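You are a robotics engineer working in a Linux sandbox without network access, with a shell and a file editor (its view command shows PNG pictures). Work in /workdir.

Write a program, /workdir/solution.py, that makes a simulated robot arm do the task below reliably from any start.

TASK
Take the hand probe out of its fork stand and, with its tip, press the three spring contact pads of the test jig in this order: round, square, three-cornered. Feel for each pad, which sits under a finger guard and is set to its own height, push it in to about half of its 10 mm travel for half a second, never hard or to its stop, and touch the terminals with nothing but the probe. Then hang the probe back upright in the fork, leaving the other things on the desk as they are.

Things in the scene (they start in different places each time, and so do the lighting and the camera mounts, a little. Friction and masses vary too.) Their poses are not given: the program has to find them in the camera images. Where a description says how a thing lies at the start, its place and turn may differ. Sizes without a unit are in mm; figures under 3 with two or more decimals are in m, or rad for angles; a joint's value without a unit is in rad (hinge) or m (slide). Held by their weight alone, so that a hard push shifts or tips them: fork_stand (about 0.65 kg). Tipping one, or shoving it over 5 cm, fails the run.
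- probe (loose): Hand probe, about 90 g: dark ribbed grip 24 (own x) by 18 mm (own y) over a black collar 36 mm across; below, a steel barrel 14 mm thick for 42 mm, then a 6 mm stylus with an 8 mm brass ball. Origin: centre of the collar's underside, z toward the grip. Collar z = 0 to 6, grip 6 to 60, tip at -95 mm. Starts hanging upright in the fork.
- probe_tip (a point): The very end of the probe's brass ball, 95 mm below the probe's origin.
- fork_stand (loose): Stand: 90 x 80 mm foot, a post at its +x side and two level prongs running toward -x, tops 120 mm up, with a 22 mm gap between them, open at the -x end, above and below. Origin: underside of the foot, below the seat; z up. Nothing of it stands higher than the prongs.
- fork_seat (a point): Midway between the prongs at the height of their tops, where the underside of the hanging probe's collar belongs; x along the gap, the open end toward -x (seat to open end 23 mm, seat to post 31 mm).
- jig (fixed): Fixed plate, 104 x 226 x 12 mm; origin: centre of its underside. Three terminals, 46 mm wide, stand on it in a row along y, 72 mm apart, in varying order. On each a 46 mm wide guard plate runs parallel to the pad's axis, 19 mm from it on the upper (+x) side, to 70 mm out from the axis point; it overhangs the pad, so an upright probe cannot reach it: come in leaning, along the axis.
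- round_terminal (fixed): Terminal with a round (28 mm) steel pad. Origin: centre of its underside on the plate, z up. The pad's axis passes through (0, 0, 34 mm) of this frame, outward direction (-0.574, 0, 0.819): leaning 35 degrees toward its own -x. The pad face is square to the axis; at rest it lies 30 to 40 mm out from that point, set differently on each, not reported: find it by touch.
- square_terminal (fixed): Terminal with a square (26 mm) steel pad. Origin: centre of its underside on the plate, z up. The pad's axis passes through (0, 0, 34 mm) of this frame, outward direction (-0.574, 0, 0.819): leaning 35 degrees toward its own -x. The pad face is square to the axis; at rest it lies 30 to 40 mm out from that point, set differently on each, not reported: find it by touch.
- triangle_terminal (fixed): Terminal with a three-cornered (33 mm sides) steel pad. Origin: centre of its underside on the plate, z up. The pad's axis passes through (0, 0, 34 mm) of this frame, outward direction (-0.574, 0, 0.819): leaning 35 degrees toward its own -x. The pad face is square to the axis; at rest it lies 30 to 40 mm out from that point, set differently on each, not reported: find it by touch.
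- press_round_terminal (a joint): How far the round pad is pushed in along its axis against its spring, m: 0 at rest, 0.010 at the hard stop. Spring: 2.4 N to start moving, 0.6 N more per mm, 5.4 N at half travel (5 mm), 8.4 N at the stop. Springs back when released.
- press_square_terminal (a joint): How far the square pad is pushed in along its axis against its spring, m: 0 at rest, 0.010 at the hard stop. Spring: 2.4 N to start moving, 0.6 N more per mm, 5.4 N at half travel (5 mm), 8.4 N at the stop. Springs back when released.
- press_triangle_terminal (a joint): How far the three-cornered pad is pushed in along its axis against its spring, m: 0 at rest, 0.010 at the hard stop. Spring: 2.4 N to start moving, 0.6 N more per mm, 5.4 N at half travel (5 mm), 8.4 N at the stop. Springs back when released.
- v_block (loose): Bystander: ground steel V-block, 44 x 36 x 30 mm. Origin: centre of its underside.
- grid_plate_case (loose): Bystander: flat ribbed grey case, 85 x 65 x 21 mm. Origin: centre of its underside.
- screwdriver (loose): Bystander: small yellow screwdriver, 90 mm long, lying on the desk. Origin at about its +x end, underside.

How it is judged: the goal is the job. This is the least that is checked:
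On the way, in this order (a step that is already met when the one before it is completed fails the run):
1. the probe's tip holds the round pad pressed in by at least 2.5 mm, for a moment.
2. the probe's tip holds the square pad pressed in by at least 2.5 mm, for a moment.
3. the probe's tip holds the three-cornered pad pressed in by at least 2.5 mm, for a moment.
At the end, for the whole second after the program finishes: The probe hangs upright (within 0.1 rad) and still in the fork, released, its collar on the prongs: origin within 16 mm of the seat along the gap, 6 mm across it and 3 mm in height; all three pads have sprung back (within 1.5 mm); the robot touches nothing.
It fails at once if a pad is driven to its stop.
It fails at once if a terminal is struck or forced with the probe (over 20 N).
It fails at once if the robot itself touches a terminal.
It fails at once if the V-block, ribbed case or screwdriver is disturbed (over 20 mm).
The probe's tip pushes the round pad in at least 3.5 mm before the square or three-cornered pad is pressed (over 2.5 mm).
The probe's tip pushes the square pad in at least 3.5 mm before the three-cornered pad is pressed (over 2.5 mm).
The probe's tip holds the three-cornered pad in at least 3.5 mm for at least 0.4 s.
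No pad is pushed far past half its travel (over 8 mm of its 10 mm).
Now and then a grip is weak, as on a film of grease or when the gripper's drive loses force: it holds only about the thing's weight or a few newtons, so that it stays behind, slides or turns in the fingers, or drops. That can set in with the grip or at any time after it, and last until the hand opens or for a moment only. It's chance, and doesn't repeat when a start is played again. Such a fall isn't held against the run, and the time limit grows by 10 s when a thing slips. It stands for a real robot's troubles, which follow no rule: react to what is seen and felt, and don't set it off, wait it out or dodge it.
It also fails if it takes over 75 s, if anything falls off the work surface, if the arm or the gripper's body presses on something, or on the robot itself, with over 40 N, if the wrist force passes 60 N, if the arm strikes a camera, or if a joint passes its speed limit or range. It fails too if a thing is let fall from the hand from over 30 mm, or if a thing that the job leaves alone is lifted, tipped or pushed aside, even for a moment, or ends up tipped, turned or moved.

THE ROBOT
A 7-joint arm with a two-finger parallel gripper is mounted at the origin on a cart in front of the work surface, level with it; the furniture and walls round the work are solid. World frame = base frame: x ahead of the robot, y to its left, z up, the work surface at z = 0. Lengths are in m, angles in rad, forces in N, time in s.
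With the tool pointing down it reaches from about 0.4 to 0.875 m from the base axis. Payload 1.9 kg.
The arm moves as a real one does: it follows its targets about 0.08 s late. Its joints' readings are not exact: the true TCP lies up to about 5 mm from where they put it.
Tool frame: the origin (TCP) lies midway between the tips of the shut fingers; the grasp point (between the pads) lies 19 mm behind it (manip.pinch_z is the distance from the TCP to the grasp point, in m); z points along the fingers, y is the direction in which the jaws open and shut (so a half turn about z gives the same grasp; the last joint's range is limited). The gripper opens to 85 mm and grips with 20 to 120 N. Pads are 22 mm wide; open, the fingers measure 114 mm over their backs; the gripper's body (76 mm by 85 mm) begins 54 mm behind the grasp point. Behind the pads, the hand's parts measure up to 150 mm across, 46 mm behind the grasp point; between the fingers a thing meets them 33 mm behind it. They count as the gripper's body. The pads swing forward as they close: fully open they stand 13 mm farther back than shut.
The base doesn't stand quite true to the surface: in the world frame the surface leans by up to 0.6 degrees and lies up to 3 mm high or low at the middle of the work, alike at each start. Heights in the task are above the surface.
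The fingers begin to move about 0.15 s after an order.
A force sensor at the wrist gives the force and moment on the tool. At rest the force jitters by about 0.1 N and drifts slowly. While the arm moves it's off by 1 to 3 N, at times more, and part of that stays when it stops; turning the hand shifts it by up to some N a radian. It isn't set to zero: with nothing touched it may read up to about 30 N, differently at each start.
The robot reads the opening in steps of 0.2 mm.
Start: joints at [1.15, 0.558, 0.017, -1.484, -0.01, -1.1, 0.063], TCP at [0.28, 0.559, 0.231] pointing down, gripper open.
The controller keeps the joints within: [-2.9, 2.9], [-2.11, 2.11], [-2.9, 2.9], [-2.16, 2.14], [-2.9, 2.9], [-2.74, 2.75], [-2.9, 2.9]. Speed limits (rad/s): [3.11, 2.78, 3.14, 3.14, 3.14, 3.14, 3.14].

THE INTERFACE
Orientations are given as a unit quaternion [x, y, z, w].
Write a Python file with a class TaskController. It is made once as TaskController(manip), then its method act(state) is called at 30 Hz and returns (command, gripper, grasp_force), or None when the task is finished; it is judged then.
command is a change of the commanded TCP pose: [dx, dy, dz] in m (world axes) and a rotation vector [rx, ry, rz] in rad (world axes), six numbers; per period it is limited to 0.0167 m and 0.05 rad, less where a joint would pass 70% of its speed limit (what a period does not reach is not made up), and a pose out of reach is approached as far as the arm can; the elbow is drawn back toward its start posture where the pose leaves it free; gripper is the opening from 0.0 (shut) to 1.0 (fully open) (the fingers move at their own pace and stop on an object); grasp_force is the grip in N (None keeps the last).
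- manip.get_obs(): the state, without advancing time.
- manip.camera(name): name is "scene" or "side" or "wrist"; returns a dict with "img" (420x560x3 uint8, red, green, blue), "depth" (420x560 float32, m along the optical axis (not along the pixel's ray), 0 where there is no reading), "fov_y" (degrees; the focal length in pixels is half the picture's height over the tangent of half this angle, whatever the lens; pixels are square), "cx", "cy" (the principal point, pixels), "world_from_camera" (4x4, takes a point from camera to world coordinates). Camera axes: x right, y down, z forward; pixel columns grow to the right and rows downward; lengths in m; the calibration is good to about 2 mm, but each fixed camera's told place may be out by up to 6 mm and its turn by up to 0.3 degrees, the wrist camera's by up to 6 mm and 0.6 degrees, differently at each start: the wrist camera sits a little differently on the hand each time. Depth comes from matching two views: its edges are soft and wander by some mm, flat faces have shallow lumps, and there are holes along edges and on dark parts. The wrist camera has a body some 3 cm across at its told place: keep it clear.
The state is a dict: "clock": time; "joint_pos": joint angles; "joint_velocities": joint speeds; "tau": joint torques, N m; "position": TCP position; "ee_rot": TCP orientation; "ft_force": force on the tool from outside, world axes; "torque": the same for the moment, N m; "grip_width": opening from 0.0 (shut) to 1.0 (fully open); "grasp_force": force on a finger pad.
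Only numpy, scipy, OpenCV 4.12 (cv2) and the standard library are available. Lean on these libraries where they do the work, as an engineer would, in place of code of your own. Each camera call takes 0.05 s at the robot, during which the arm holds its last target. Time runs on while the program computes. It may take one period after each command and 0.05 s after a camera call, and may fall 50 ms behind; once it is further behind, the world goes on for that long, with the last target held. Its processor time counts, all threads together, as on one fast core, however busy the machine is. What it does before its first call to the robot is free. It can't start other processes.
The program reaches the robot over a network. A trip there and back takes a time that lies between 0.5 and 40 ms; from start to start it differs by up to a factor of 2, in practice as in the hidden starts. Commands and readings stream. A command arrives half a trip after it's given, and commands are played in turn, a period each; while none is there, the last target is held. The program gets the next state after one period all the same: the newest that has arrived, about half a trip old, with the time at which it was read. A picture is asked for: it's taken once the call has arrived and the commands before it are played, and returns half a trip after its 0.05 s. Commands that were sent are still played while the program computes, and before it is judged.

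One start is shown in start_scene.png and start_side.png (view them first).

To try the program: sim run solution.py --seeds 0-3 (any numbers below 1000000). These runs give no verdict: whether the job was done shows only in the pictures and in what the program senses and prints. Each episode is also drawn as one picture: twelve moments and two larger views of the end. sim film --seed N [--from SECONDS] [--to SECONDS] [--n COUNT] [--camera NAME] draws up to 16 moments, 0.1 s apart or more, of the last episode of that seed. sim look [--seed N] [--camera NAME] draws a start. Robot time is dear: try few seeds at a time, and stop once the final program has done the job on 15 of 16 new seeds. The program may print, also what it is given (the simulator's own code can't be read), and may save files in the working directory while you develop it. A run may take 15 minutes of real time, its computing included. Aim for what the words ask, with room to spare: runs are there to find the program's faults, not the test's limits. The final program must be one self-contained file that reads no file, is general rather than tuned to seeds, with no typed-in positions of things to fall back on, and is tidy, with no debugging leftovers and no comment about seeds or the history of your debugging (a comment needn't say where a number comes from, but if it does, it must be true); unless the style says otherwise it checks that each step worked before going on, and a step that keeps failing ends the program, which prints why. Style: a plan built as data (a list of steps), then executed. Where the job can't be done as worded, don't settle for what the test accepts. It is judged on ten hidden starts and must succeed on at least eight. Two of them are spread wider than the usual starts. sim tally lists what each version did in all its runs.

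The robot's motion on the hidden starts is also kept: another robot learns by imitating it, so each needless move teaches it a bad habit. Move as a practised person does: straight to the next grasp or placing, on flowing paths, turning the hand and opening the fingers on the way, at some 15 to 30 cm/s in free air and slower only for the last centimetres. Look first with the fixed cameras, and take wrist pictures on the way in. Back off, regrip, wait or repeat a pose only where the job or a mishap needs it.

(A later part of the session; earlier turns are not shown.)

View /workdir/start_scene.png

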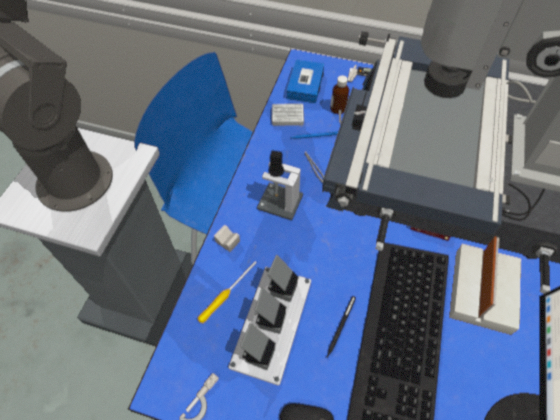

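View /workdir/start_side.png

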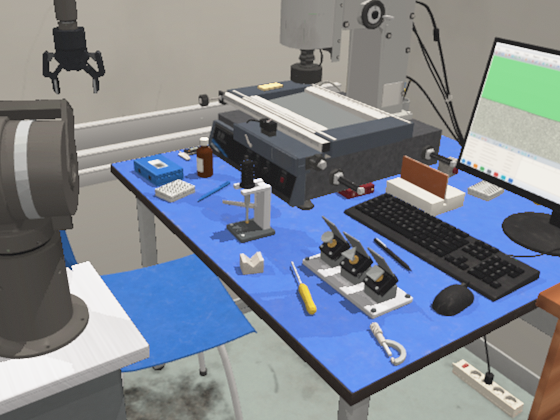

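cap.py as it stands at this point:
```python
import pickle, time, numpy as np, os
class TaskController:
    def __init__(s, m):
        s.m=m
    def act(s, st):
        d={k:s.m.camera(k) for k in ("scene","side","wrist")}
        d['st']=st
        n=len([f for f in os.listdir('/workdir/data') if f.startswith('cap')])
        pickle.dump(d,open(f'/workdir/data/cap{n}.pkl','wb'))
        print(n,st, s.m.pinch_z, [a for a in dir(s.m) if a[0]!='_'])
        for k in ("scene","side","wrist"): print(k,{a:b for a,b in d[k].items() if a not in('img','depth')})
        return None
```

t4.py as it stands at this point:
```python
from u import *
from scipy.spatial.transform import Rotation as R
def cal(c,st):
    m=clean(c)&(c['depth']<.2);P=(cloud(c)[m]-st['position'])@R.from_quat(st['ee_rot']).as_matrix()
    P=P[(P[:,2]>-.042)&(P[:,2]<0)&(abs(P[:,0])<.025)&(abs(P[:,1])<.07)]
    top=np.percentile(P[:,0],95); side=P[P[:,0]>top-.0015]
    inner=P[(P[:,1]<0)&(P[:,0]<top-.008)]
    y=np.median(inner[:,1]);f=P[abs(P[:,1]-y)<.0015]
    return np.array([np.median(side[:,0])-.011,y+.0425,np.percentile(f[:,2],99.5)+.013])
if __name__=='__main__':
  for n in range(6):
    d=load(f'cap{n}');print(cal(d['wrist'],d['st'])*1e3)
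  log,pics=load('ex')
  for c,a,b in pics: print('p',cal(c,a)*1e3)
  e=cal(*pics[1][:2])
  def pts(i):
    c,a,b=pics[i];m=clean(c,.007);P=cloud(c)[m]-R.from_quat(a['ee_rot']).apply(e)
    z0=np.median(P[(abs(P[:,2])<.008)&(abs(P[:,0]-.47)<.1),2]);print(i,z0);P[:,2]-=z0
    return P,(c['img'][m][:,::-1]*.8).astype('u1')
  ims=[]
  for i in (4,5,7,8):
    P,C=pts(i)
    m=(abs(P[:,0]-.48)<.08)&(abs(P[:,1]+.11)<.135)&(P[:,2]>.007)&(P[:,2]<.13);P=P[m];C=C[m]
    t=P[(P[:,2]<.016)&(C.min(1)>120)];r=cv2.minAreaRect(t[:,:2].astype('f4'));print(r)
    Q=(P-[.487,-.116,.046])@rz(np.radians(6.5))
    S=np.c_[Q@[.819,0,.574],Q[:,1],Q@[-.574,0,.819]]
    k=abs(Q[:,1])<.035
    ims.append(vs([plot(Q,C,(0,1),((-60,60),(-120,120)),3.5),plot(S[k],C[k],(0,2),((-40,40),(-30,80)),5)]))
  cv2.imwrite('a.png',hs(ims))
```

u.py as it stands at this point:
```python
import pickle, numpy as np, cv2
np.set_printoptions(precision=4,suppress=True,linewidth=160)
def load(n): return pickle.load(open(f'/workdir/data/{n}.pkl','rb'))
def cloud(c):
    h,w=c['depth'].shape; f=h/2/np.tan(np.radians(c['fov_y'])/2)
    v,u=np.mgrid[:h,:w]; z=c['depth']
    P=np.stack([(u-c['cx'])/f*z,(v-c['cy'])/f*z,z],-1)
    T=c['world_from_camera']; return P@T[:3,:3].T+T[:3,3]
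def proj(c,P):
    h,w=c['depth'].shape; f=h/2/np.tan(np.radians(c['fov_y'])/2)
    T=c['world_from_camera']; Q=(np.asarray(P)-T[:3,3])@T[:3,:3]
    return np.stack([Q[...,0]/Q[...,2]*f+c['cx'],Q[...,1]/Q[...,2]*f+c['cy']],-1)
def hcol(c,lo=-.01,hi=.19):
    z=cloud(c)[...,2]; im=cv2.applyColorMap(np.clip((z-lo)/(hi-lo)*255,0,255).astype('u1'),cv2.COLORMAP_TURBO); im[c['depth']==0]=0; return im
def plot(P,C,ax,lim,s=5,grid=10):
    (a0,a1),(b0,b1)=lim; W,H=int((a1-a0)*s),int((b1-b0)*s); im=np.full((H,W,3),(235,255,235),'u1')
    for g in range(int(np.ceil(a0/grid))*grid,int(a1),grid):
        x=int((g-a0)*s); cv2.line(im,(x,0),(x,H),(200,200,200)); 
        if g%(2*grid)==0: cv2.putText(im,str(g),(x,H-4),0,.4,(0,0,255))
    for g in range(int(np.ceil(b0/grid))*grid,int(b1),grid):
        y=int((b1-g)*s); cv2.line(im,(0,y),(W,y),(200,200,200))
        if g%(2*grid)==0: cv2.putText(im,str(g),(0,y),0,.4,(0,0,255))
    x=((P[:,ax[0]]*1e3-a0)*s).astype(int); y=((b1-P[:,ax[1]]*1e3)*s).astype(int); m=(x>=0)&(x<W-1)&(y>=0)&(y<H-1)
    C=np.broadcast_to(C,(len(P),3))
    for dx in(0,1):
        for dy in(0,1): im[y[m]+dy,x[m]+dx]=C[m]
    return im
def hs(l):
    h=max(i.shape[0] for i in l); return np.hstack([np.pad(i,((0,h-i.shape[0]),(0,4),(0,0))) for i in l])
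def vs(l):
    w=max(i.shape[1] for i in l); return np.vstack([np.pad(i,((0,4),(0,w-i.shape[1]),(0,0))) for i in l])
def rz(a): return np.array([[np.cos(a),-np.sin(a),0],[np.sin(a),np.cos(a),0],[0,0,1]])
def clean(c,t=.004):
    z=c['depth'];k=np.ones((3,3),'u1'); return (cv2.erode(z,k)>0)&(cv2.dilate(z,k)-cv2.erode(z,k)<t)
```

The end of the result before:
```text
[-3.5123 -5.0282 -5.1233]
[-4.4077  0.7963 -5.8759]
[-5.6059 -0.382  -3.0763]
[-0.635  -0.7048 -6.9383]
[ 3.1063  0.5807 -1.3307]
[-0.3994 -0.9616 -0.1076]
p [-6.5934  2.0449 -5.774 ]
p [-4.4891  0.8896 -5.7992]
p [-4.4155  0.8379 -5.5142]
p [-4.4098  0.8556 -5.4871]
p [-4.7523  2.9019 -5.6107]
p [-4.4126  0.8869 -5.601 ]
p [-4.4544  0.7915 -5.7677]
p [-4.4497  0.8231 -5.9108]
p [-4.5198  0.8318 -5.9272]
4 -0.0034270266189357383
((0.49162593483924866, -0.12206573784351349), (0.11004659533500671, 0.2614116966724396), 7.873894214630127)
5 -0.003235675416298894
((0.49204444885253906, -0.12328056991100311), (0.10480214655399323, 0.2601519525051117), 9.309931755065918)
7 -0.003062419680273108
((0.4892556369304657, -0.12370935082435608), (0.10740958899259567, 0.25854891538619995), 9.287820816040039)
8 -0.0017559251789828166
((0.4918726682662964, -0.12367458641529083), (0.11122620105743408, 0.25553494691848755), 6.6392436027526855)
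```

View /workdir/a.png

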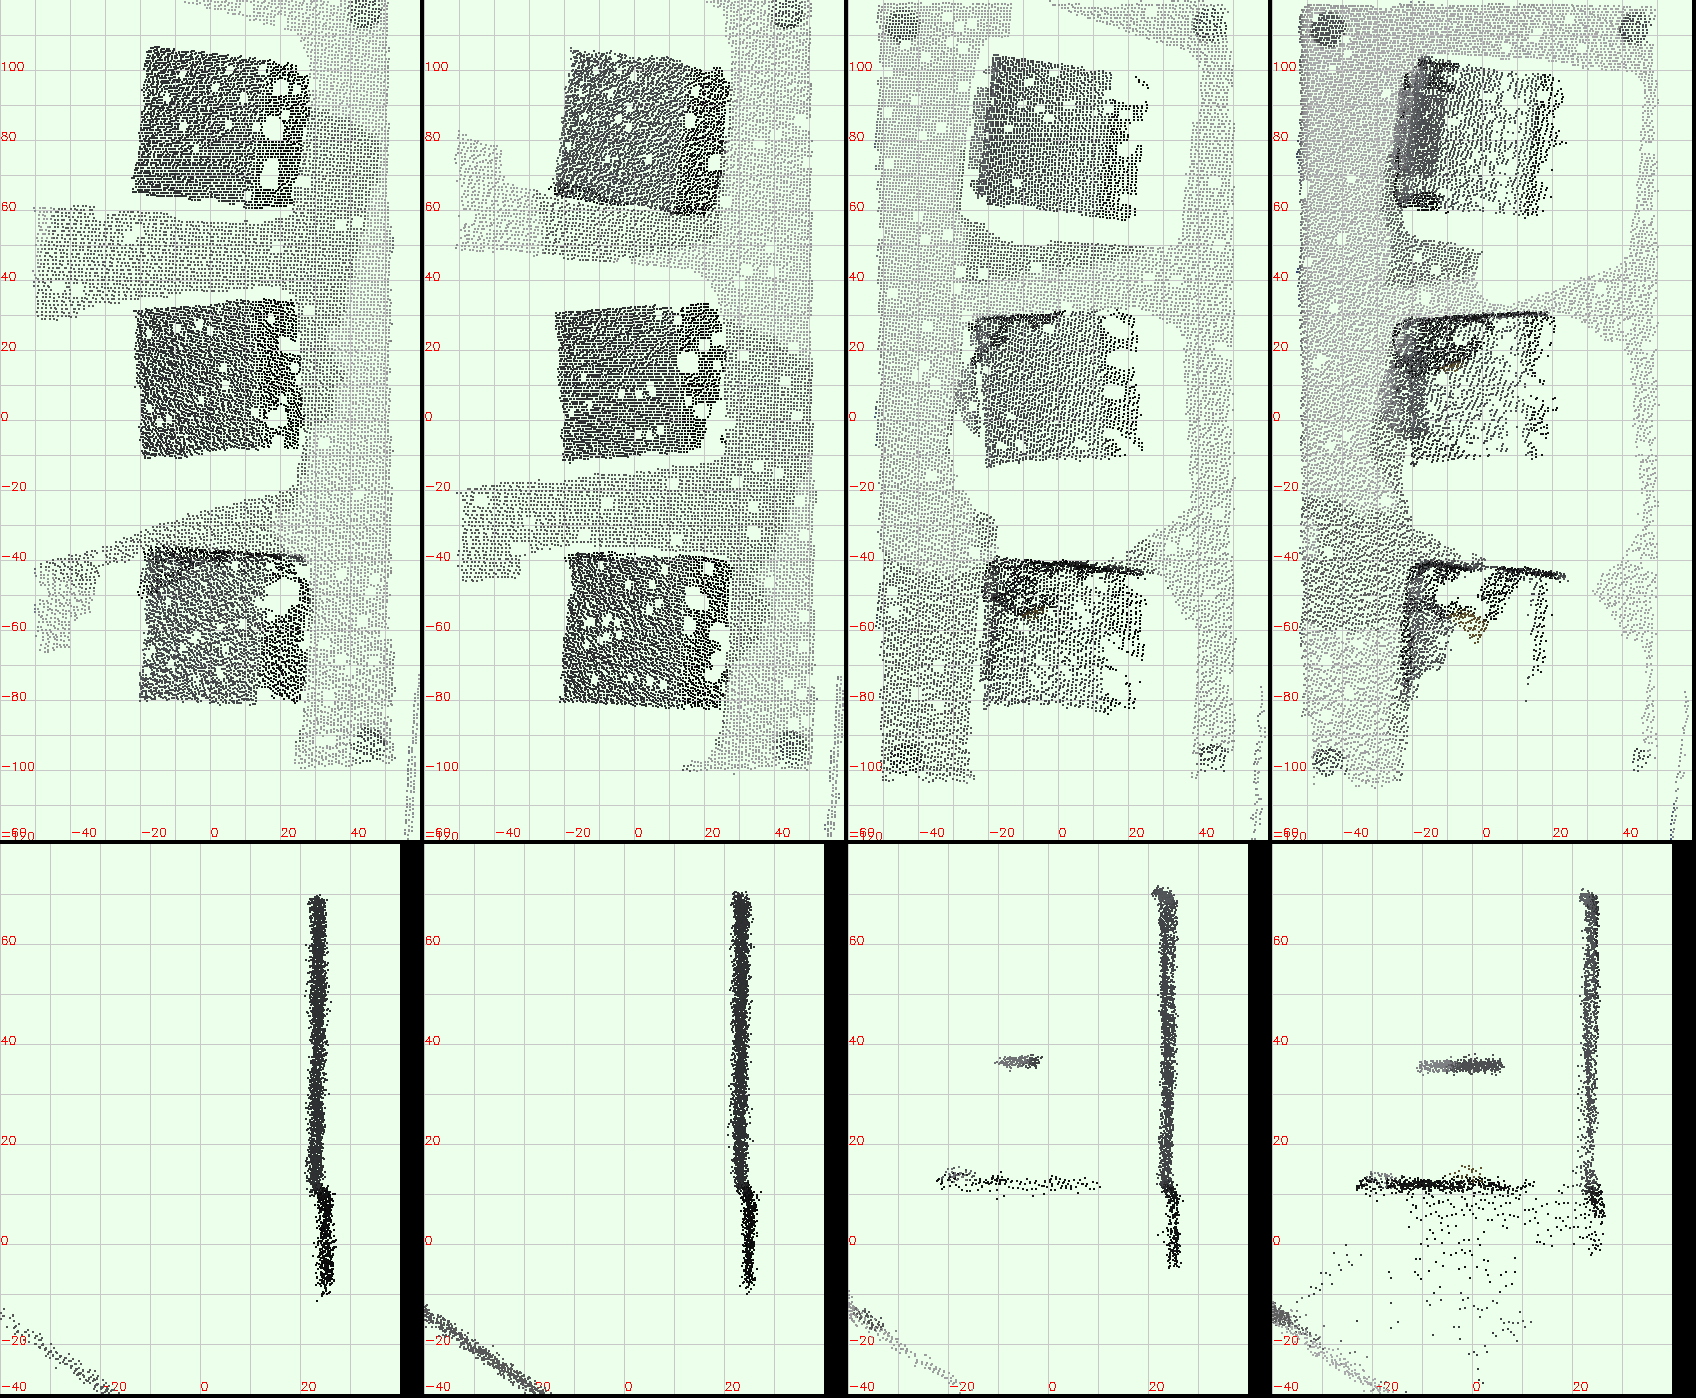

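```bash
cd /workdir; cat > cap.py <<'E'
import pickle
class TaskController:
    def __init__(s, m): s.m=m
    def act(s, st):
        d={k:s.m.camera(k) for k in ("scene","side","wrist")}; d['st']=st
        n='c%05d'%(abs(hash(float(d['scene']['world_from_camera'][0,3])))%100000)
        pickle.dump(d,open(f'/workdir/data/{n}.pkl','wb')); print(n)
E
sim run cap.py --seeds 6-29 | grep -E "^seed|  c[0-9]" | paste - - | awk '{print $2,$NF}' | tr -d : | while read s n; do mv data/$n.pkl data/cap$s.pkl; done; ls data
cat > per.py <<'E'
"""Press the three pads of the test jig with the hand probe, then hang it back."""
import itertools
from collections import deque, namedtuple

import cv2
import numpy as np
from scipy import ndimage
from scipy.optimize import least_squares
from scipy.spatial import cKDTree
from scipy.spatial.transform import Rotation

MM = 1e-3


class Trouble(Exception):
    """A step did not have the effect it should have."""


# ---------------------------------------------------------------- poses (4 x 4)

def pose(position=(0, 0, 0), rotvec=(0, 0, 0)):
    matrix = np.eye(4)
    matrix[:3, :3] = cv2.Rodrigues(np.array(rotvec, float))[0]
    matrix[:3, 3] = position
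    return matrix


def inverse(frame):
    return np.linalg.inv(frame)


def apply(frame, points):
    return np.asarray(points) @ frame[:3, :3].T + frame[:3, 3]


def turn_between(start, end):
    return Rotation.from_matrix(end[:3, :3] @ start[:3, :3].T).as_rotvec()


def heading(frame):
    return np.arctan2(frame[1, 0], frame[0, 0])


# ---------------------------------------------------------------- shapes of the things

class Box:
    """A box given by its x, y and z ranges in mm."""

    def __init__(self, x, y, z, frame=np.eye(4)):
        ranges = np.array([x, y, z]) * MM
        self.half = (ranges[:, 1] - ranges[:, 0]) / 2
        self.to_local = inverse(frame @ pose(ranges.mean(axis=1)))

    def distance(self, points, eye):
        """Distance to the nearest face that is turned toward the eye."""
        points, eye = apply(self.to_local, points), apply(self.to_local, eye)
        beyond = np.maximum(np.abs(points) - self.half, 0) ** 2
        squares = beyond.sum(axis=1, keepdims=True) - beyond + (points - np.sign(eye) * self.half) ** 2
        return np.sqrt(squares[:, np.abs(eye) > self.half].min(axis=1, initial=1.0).clip(0))


class Cylinder:
    """A cylinder about the z axis, given by its radius and z range in mm."""

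    def __init__(self, radius, z):
        self.radius, self.middle, self.half = radius * MM, np.mean(z) * MM, np.ptp(z) * MM / 2

    def distance(self, points, eye):
        radial = np.hypot(points[:, 0], points[:, 1]) - self.radius
        axial = points[:, 2] - self.middle
        side = np.hypot(radial, np.maximum(np.abs(axial) - self.half, 0))
        cap = np.hypot(np.maximum(radial, 0), axial - np.sign(eye[2] - self.middle) * self.half)
        return np.minimum(side, cap)


SEAT_HEIGHT = 0.120
PLATE_HEIGHT = 0.012
TERMINAL_PITCH = 0.072
TIP = np.array([0, 0, -0.095])
# In a terminal's frame: z runs out along the pad's axis, x toward the guard.
PAD_AXIS = pose((0, 0, 0.034), (0, -np.radians(35), 0))

PROBE = [Box((-12, 12), (-9, 9), (6, 60)), Cylinder(18, (0, 6)),
         Cylinder(7, (-42, 0)), Cylinder(3, (-95, -42))]
FORK = [Box((-23, 53), (11, 25), (-8, 0)), Box((-23, 53), (-25, -11), (-8, 0)),     # origin: the seat
        Box((31, 53), (-25, 25), (-108, -4)), Box((-33, 57), (-40, 40), (-120, -108))]
TERMINAL = [Box((19, 22.5), (-23, 23), (12, 70), PAD_AXIS), Box((-24, 24), (-23, 23), (-12, 12), PAD_AXIS),
            Box((-22, 22), (-21, 21), (0, 30)), Box((-50, 50), (-36, 36), (-12, 0))]


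def distance_to(model, frame, points, eye):
    to_model = inverse(frame)
    points, eye = apply(to_model, points), apply(to_model, eye)
    return np.min([part.distance(points, eye) for part in model], axis=0)


def thin(points, count):
    return points[np.linspace(0, len(points) - 1, min(count, len(points))).astype(int)]


def fit(model, guess, points, eye, free, noise, gate=0.012):
    """Refine a pose against depth points; returns it and the number of points that lie on the model.

    free picks among the shifts (0-2) and turns (3-5) along the model's own axes.
    """
    points = points[distance_to(model, guess, points, eye) < gate]
    if len(points) < 30:
        return guess, 0
    sample = thin(points, 600)

    def moved(values):
        change = np.zeros(6)
        change[free] = values
        return guess @ pose(change[:3] * MM, change[3:] * 0.02)

    def residuals(values):
        return np.r_[distance_to(model, moved(values), sample, eye) / noise, values * 0.05]

    frame = moved(least_squares(residuals, np.zeros(len(free)), loss="cauchy", ftol=1e-3, max_nfev=20).x)
    return frame, int((distance_to(model, frame, points, eye) < 2 * noise).sum())


# ---------------------------------------------------------------- cameras

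class View:
    """One picture with its depth as world points, those on depth edges left out."""

    def __init__(self, shot, correction=np.eye(4), stride=1):
        self.image = shot["img"]
        self.frame = shot["world_from_camera"] @ correction
        depth = shot["depth"]
        self.focal = depth.shape[0] / 2 / np.tan(np.radians(shot["fov_y"]) / 2)
        self.centre = np.array([shot["cx"], shot["cy"]])
        kernel = np.ones((3, 3), np.uint8)
        near, far = cv2.erode(depth, kernel), cv2.dilate(depth, kernel)
        rows, cols = np.nonzero(((near > 0) & (far - near < 0.025 * depth))[::stride, ::stride])
        rows, cols = rows * stride, cols * stride
        rays = np.c_[(np.c_[cols, rows] - self.centre) / self.focal, np.ones(len(rows))]
        self.points = apply(self.frame, rays * depth[rows, cols, None])

    @property
    def eye(self):
        return self.frame[:3, 3]

    def project(self, points):
        local = apply(inverse(self.frame), points)
        return local[..., :2] / local[..., 2:] * self.focal + self.centre

    def around(self, centre, radius):
        return self.points[np.linalg.norm(self.points - centre, axis=1) < radius]

    def levelled(self):
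        """Keep what lies within the arm's reach and move it so that the desk is at z = 0."""
        x, y, z = self.points.T
        points = self.points[(x > 0.25) & (np.hypot(x, y) < 0.9) & (z > -0.03) & (z < 0.6)]
        sample = thin(points, 8000)
        design = np.c_[sample[:, :2], np.ones(len(sample))]
        plane = np.zeros(3)
        for band in (0.02, 0.008, 0.005, 0.004):
            on_desk = np.abs(sample[:, 2] - design @ plane) < band
            plane = np.linalg.lstsq(design[on_desk], sample[on_desk, 2], rcond=None)[0]
        level = pose((0, 0, -plane[2]), (-plane[1], plane[0], 0))
        self.points, self.frame = apply(level, points), level @ self.frame
        return self


def clumps(points, cell=0.005):
    """Split points into groups that are apart when seen from above."""
    index = ((points[:, :2] - points[:, :2].min(axis=0)) / cell).astype(int)
    grid = np.zeros(index.max(axis=0) + 1, bool)
    grid[tuple(index.T)] = True
    labels = ndimage.label(grid, np.ones((3, 3)))[0][tuple(index.T)]
    return [points[labels == label] for label in np.flatnonzero(np.bincount(labels) >= 20)]


def footprint(points):
    """Centre and longer side of the smallest rectangle round the points, seen from above."""
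    centre, sides, _ = cv2.minAreaRect(points[:, :2].astype(np.float32))
    return np.array(centre), max(sides)


def find_seat(view):
    """The fork's seat, with the probe hanging in it, in a levelled view."""
    best, best_count = None, 150
    for clump in clumps(view.points[(view.points[:, 2] > 0.105) & (view.points[:, 2] < 0.25)]):
        centre, length = footprint(clump[clump[:, 2] < np.min(clump[:, 2]) + 0.025])
        if not 0.045 < length < 0.11:
            continue
        points = view.around(np.r_[centre, 0.09], 0.11)
        points = points[points[:, 2] > 0.007]
        guesses = [pose(np.r_[centre, SEAT_HEIGHT], (0, 0, yaw)) @ pose((-0.015, 0, 0))
                   for yaw in np.radians(np.arange(0, 360, 15))]
        sample = thin(points, 400)
        guess = min(guesses, key=lambda g: distance_to(FORK + PROBE, g, sample, view.eye).clip(0, 0.01).sum())
        seat, count = fit(FORK + PROBE, guess, points, view.eye, [0, 1, 5], 2 * MM)
        if count > max(best_count, 0.4 * len(points)):
            best, best_count = seat, count
    if best is None:
        raise Trouble("the fork stand is not to be seen")
    return best


def fit_terminal(view, guess, free, noise):
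    return fit(TERMINAL, guess, view.around(apply(guess, (0, 0, 0.05)), 0.075), view.eye, free, noise)


def find_terminals(view):
    """The three terminals, from the row of their sloping guards, in a levelled view."""
    guards = [clump for clump in clumps(view.points[(view.points[:, 2] > 0.085) & (view.points[:, 2] < 0.25)])
              if 0.03 < footprint(clump)[1] < 0.07 and np.percentile(clump[:, 2], 95) < 0.128]
    centres = [footprint(guard)[0] for guard in guards]

    def misfit(row):
        a, b, c = (centres[i] for i in row)
        return np.linalg.norm(a + c - 2 * b) + abs(np.linalg.norm(c - a) - 2 * TERMINAL_PITCH)

    row = min(itertools.permutations(range(len(guards)), 3), key=misfit, default=None)
    if row is None or misfit(row) > 0.04:
        raise Trouble("the jig's three terminals are not to be seen")
    along = centres[row[2]] - centres[row[0]]
    across = np.array([along[1], -along[0]]) / np.linalg.norm(along)
    if sum(np.cov(guards[i][:, :2] @ across, guards[i][:, 2])[0, 1] for i in row) > 0:
        across = -across
    yaw = np.arctan2(across[1], across[0])
    guesses = [pose(np.r_[centres[i] + 0.01 * across, PLATE_HEIGHT], (0, 0, yaw)) for i in row]
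    return [fit_terminal(view, guess, [0, 1, 5], 2 * MM)[0] for guess in guesses]


def outline(corners, count=48):
    """Points along a counter-clockwise polygon (mm), evenly spread over its sides."""
    corners = np.array(corners) * MM
    steps = (np.arange(count) + 0.5) * len(corners) / count
    start = corners[steps.astype(int)]
    side = np.roll(corners, -1, axis=0)[steps.astype(int)] - start
    normals = np.c_[side[:, 1], -side[:, 0]] / np.linalg.norm(side, axis=1, keepdims=True)
    return start + side * (steps % 1)[:, None], normals


def regular(sides, radius, first):
    angles = np.radians(first + np.arange(sides) * 360 / sides)
    return radius * np.c_[np.cos(angles), np.sin(angles)]


PAD_OUTLINES = {"round": outline(regular(48, 14, 0)),
                "square": outline(regular(4, 26 / np.sqrt(2), 45)),
                "three-cornered": outline(regular(3, 33 / np.sqrt(3), 0))}


def outline_score(view, image, terminal, shape):
    """How well the picture's edges follow a pad's outline, at the best height and small shift."""
    points, normals = PAD_OUTLINES[shape]
    shifts = np.array(list(itertools.product(np.arange(-2.5, 2.6, 0.5), repeat=2)))
    best = -np.inf
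    for height in np.arange(0.030, 0.0401, 0.0025):
        def colours(margin):
            rim = np.c_[points + margin * normals, np.full(len(points), height)]
            pixels = (view.project(apply(terminal @ PAD_AXIS, rim)) + shifts[:, None]).astype(np.float32)
            return cv2.remap(image, pixels, None, cv2.INTER_LINEAR)

        deep, inner, outer = colours(-4 * MM), colours(-2 * MM), colours(2 * MM)
        steel = np.median(deep, axis=1, keepdims=True)
        edge = np.tanh(np.linalg.norm(inner - outer, axis=2) / 25)
        tinted = np.tanh(np.linalg.norm((inner - steel)[..., 1:], axis=2) / 15)
        darker = np.tanh((steel - inner)[..., 0].clip(0) / 40)
        best = max(best, (edge - tinted - 0.5 * darker).mean(axis=1).max())
    return best


def name_pads(view, terminals):
    """Which terminal carries which pad, from the pads' outlines in a levelled view."""
    offsets = [fit_terminal(view, t, [0, 1], 2 * MM)[0][:3, 3] - t[:3, 3] for t in terminals]
    shift = pose(np.median(offsets, axis=0))
    image = cv2.cvtColor(view.image, cv2.COLOR_RGB2LAB).astype(np.float32)
    scores = [{shape: outline_score(view, image, shift @ t, shape) for shape in PAD_OUTLINES} for t in terminals]
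    ranked = sorted(((sum(s[shape] for s, shape in zip(scores, order)),order) for order in itertools.permutations(PAD_OUTLINES)),reverse=True)
    return ranked, shift, scores
E
cat > t5.py <<'E'
import time,u
from per import *
r=[]
for n in range(30):
    d=u.load(f'cap{n}');t0=time.process_time()
    sc=View(d['scene']).levelled();sd=View(d['side']).levelled();t1=time.process_time()
    try:
        seat=find_seat(sc);t2=time.process_time();T=find_terminals(sc);t3=time.process_time();rk,sh,s=name_pads(sd,T);t4=time.process_time()
    except Trouble as e: print(n,e);continue
    print(n,seat[:2,3],round(np.degrees(heading(seat))),T[1][:2,3],[round(np.degrees(heading(t))) for t in T],[round(1e3*np.linalg.norm(T[i][:2,3]-T[1][:2,3])) for i in(0,2)],sh[:2,3]*1e3,''.join(x[0] for x in rk[0][1]),round(float(rk[0][0]-rk[1][0]),2),np.diff([t0,t1,t2,t3,t4]).round(2))
    x,y=sd.project(apply(sh@T[1],(-.02,0,.06))).astype(int)
    im=cv2.resize(sd.image[y-30:y+30,x-42:x+42,::-1],None,fx=4,fy=4,interpolation=cv2.INTER_CUBIC)
    for t,name in zip(T,rk[0][1]):
        p=(sd.project(apply(sh@t@PAD_AXIS,(0,0,.035)))-[x-42,y-30]+.5)*4
        cv2.putText(im,name[0],(int(p[0])-4,int(p[1])+4),0,.5,(0,0,255),1)
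    cv2.putText(im,str(n),(2,14),0,.6,(0,255,255),2);r.append(im)
cv2.imwrite('a.png',u.vs([u.hs(r[i:i+6]) for i in range(0,len(r),6)]))
E
OMP_NUM_THREADS=1 OPENBLAS_NUM_THREADS=1 python3 t5.py; python3 -c "
from t4 import *
e=np.array([cal(load(f'cap{n}')['wrist'],load(f'cap{n}')['st']) for n in range(30)])*1e3;print(e.mean(0),e.std(0),e.min(0),e.max(0))"
```

View /workdir/a.png

```text
cap0.pkl
cap1.pkl
cap10.pkl
cap11.pkl
cap12.pkl
cap13.pkl
cap14.pkl
cap15.pkl
cap16.pkl
cap17.pkl
cap18.pkl
cap19.pkl
cap2.pkl
cap20.pkl
cap21.pkl
cap22.pkl
cap23.pkl
cap24.pkl
cap25.pkl
cap26.pkl
cap27.pkl
cap28.pkl
cap29.pkl
cap3.pkl
cap4.pkl
cap5.pkl
cap6.pkl
cap7.pkl
cap8.pkl
cap9.pkl
ex.pkl
0 [0.4678 0.1068] -9 [ 0.5797 -0.1012] [23, 20, 26] [71, 74] [-1.2454 -3.1472] rts 0.48 [0.14 0.2  0.13 0.57]
1 [0.4211 0.1862] -19 [ 0.4786 -0.1063] [-1, 8, 5] [73, 73] [-0.149   0.4727] srt 0.32 [0.14 0.21 0.12 0.24]
2 [0.4242 0.1877] -5 [ 0.5435 -0.0814] [15, 9, 10] [72, 73] [5.0396 1.1055] trs 0.42 [0.13 0.21 0.14 0.3 ]
3 [0.4337 0.0999] -19 [ 0.4791 -0.107 ] [-10, -8, -6] [73, 72] [0.402  0.2636] rst 0.23 [0.13 0.17 0.07 0.14]
4 [0.4568 0.1813] 3 [ 0.5086 -0.0769] [-1, -11, -6] [75, 72] [-6.1015  0.3523] trs 0.26 [0.08 0.15 0.07 0.15]
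5 [0.4976 0.0968] 10 [ 0.5954 -0.12  ] [-7, -8, -12] [72, 73] [ 2.2998 -0.9522] str 0.38 [0.08 0.1  0.07 0.17]
6 [0.4278 0.0954] 6 [ 0.5194 -0.0974] [-11, -16, -14] [72, 73] [-0.3994  0.8352] srt 0.28 [0.08 0.1  0.08 0.15]
7 [0.4712 0.128 ] -7 [ 0.5387 -0.0993] [-22, -24, -17] [73, 72] [-4.3944  0.3226] tsr 0.38 [0.08 0.09 0.08 0.17]
8 [0.4326 0.181 ] 2 [ 0.5361 -0.101 ] [13, 17, 15] [72, 75] [-5.9717 -5.4175] trs 0.18 [0.07 0.17 0.09 0.16]
9 [0.5319 0.0706] -8 [ 0.5949 -0.1668] [13, 4, 13] [70, 74] [-2.8806  1.8847] rst 0.49 [0.07 0.13 0.1  0.15]
10 [0.4467 0.2137] 13 [ 0.5788 -0.0966] [-12, -11, -6] [73, 71] [-5.4973  1.9813] srt 0.22 [0.07 0.12 0.08 0.16]
11 [0.4491 0.101 ] -11 [ 0.5652 -0.2091] [-26, -20, -24] [71, 72] [4.1671 3.1775] rts 0.4 [0.07 0.12 0.08 0.15]
12 [0.4318 0.0955] 6 [ 0.4651 -0.1301] [0, -4, -4] [74, 70] [-8.968  3.378] str 0.42 [0.08 0.12 0.07 0.17]
13 [0.4882 0.0791] 10 [ 0.5662 -0.1724] [-10, -7, -20] [72, 74] [-3.2236 -3.5285] tsr 0.19 [0.07 0.1  0.08 0.17]
14 [0.4731 0.0664] 17 [ 0.5494 -0.1727] [1, 3, 3] [71, 74] [-2.0513 -4.3158] trs 0.18 [0.08 0.1  0.09 0.16]
15 [0.4239 0.1086] 15 [ 0.5127 -0.1789] [-19, -28, -22] [74, 70] [-3.5211  0.8396] trs 0.09 [0.08 0.11 0.07 0.14]
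16 [0.5172 0.095 ] 17 [ 0.5847 -0.1004] [20, 23, 19] [72, 73] [-4.7452 -9.3756] rts 0.39 [0.07 0.11 0.08 0.16]
17 [0.4667 0.0907] -14 [ 0.5924 -0.1642] [2, -4, 7] [75, 72] [-6.4556 -3.057 ] str 0.45 [0.07 0.13 0.08 0.17]
18 [0.4328 0.1593] -14 [ 0.6224 -0.0955] [-1, -13, -1] [74, 73] [-5.6125  2.8861] rts 0.13 [0.07 0.11 0.08 0.15]
19 [0.4283 0.1083] -17 [ 0.5601 -0.0946] [-11, -10, -13] [73, 73] [4.1536 0.2914] str 0.31 [0.07 0.1  0.08 0.15]
20 [0.501 0.116] -1 [ 0.6076 -0.1976] [-9, -5, -8] [73, 72] [4.0104 3.1509] srt 0.2 [0.07 0.11 0.08 0.16]
21 [0.4912 0.1228] -2 [ 0.6233 -0.085 ] [-4, -1, 1] [74, 71] [-3.8167 -1.3064] rst 0.38 [0.07 0.09 0.06 0.14]
22 [0.425  0.1255] -13 [ 0.5691 -0.1531] [-11, -12, -19] [74, 73] [ 1.1777 -5.7147] trs 0.17 [0.07 0.18 0.09 0.17]
23 [0.5314 0.1182] -19 [ 0.4954 -0.0892] [-7, -10, -8] [73, 72] [-2.2375 -1.3735] rts 0.12 [0.07 0.11 0.06 0.15]
24 [0.4904 0.1144] 7 [ 0.4997 -0.1003] [4, -4, -9] [73, 71] [-0.9156 -3.8772] tsr 0.34 [0.08 0.11 0.08 0.15]
25 [0.5083 0.1049] -7 [ 0.545  -0.2217] [2, 1, -2] [73, 71] [4.3544 6.0332] srt 0.44 [0.07 0.1  0.09 0.18]
26 [0.438  0.1699] 20 [ 0.4641 -0.1174] [-2, 0, -3] [72, 72] [-0.8831 -1.6483] rts 0.03 [0.08 0.13 0.08 0.14]
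27 [0.467  0.0926] 7 [ 0.564  -0.1414] [-12, -13, -14] [74, 71] [-2.8308 -5.6259] str 0.4 [0.07 0.1  0.07 0.16]
28 [0.4223 0.0617] -6 [ 0.6278 -0.095 ] [-17, -21, -26] [72, 72] [0.7678 0.1271] rst 0.32 [0.08 0.11 0.07 0.14]
29 [0.4509 0.135 ] -8 [ 0.5836 -0.2044] [-9, -14, -8] [75, 72] [-5.8931  5.4191] rts 0.31 [0.08 0.11 0.07 0.2 ]
[-1.8933 -1.4625 -5.0167] [2.5226 2.2855 2.3509] [-5.8383 -6.534  -8.4213] [ 3.2623  2.3889 -0.1076]
```

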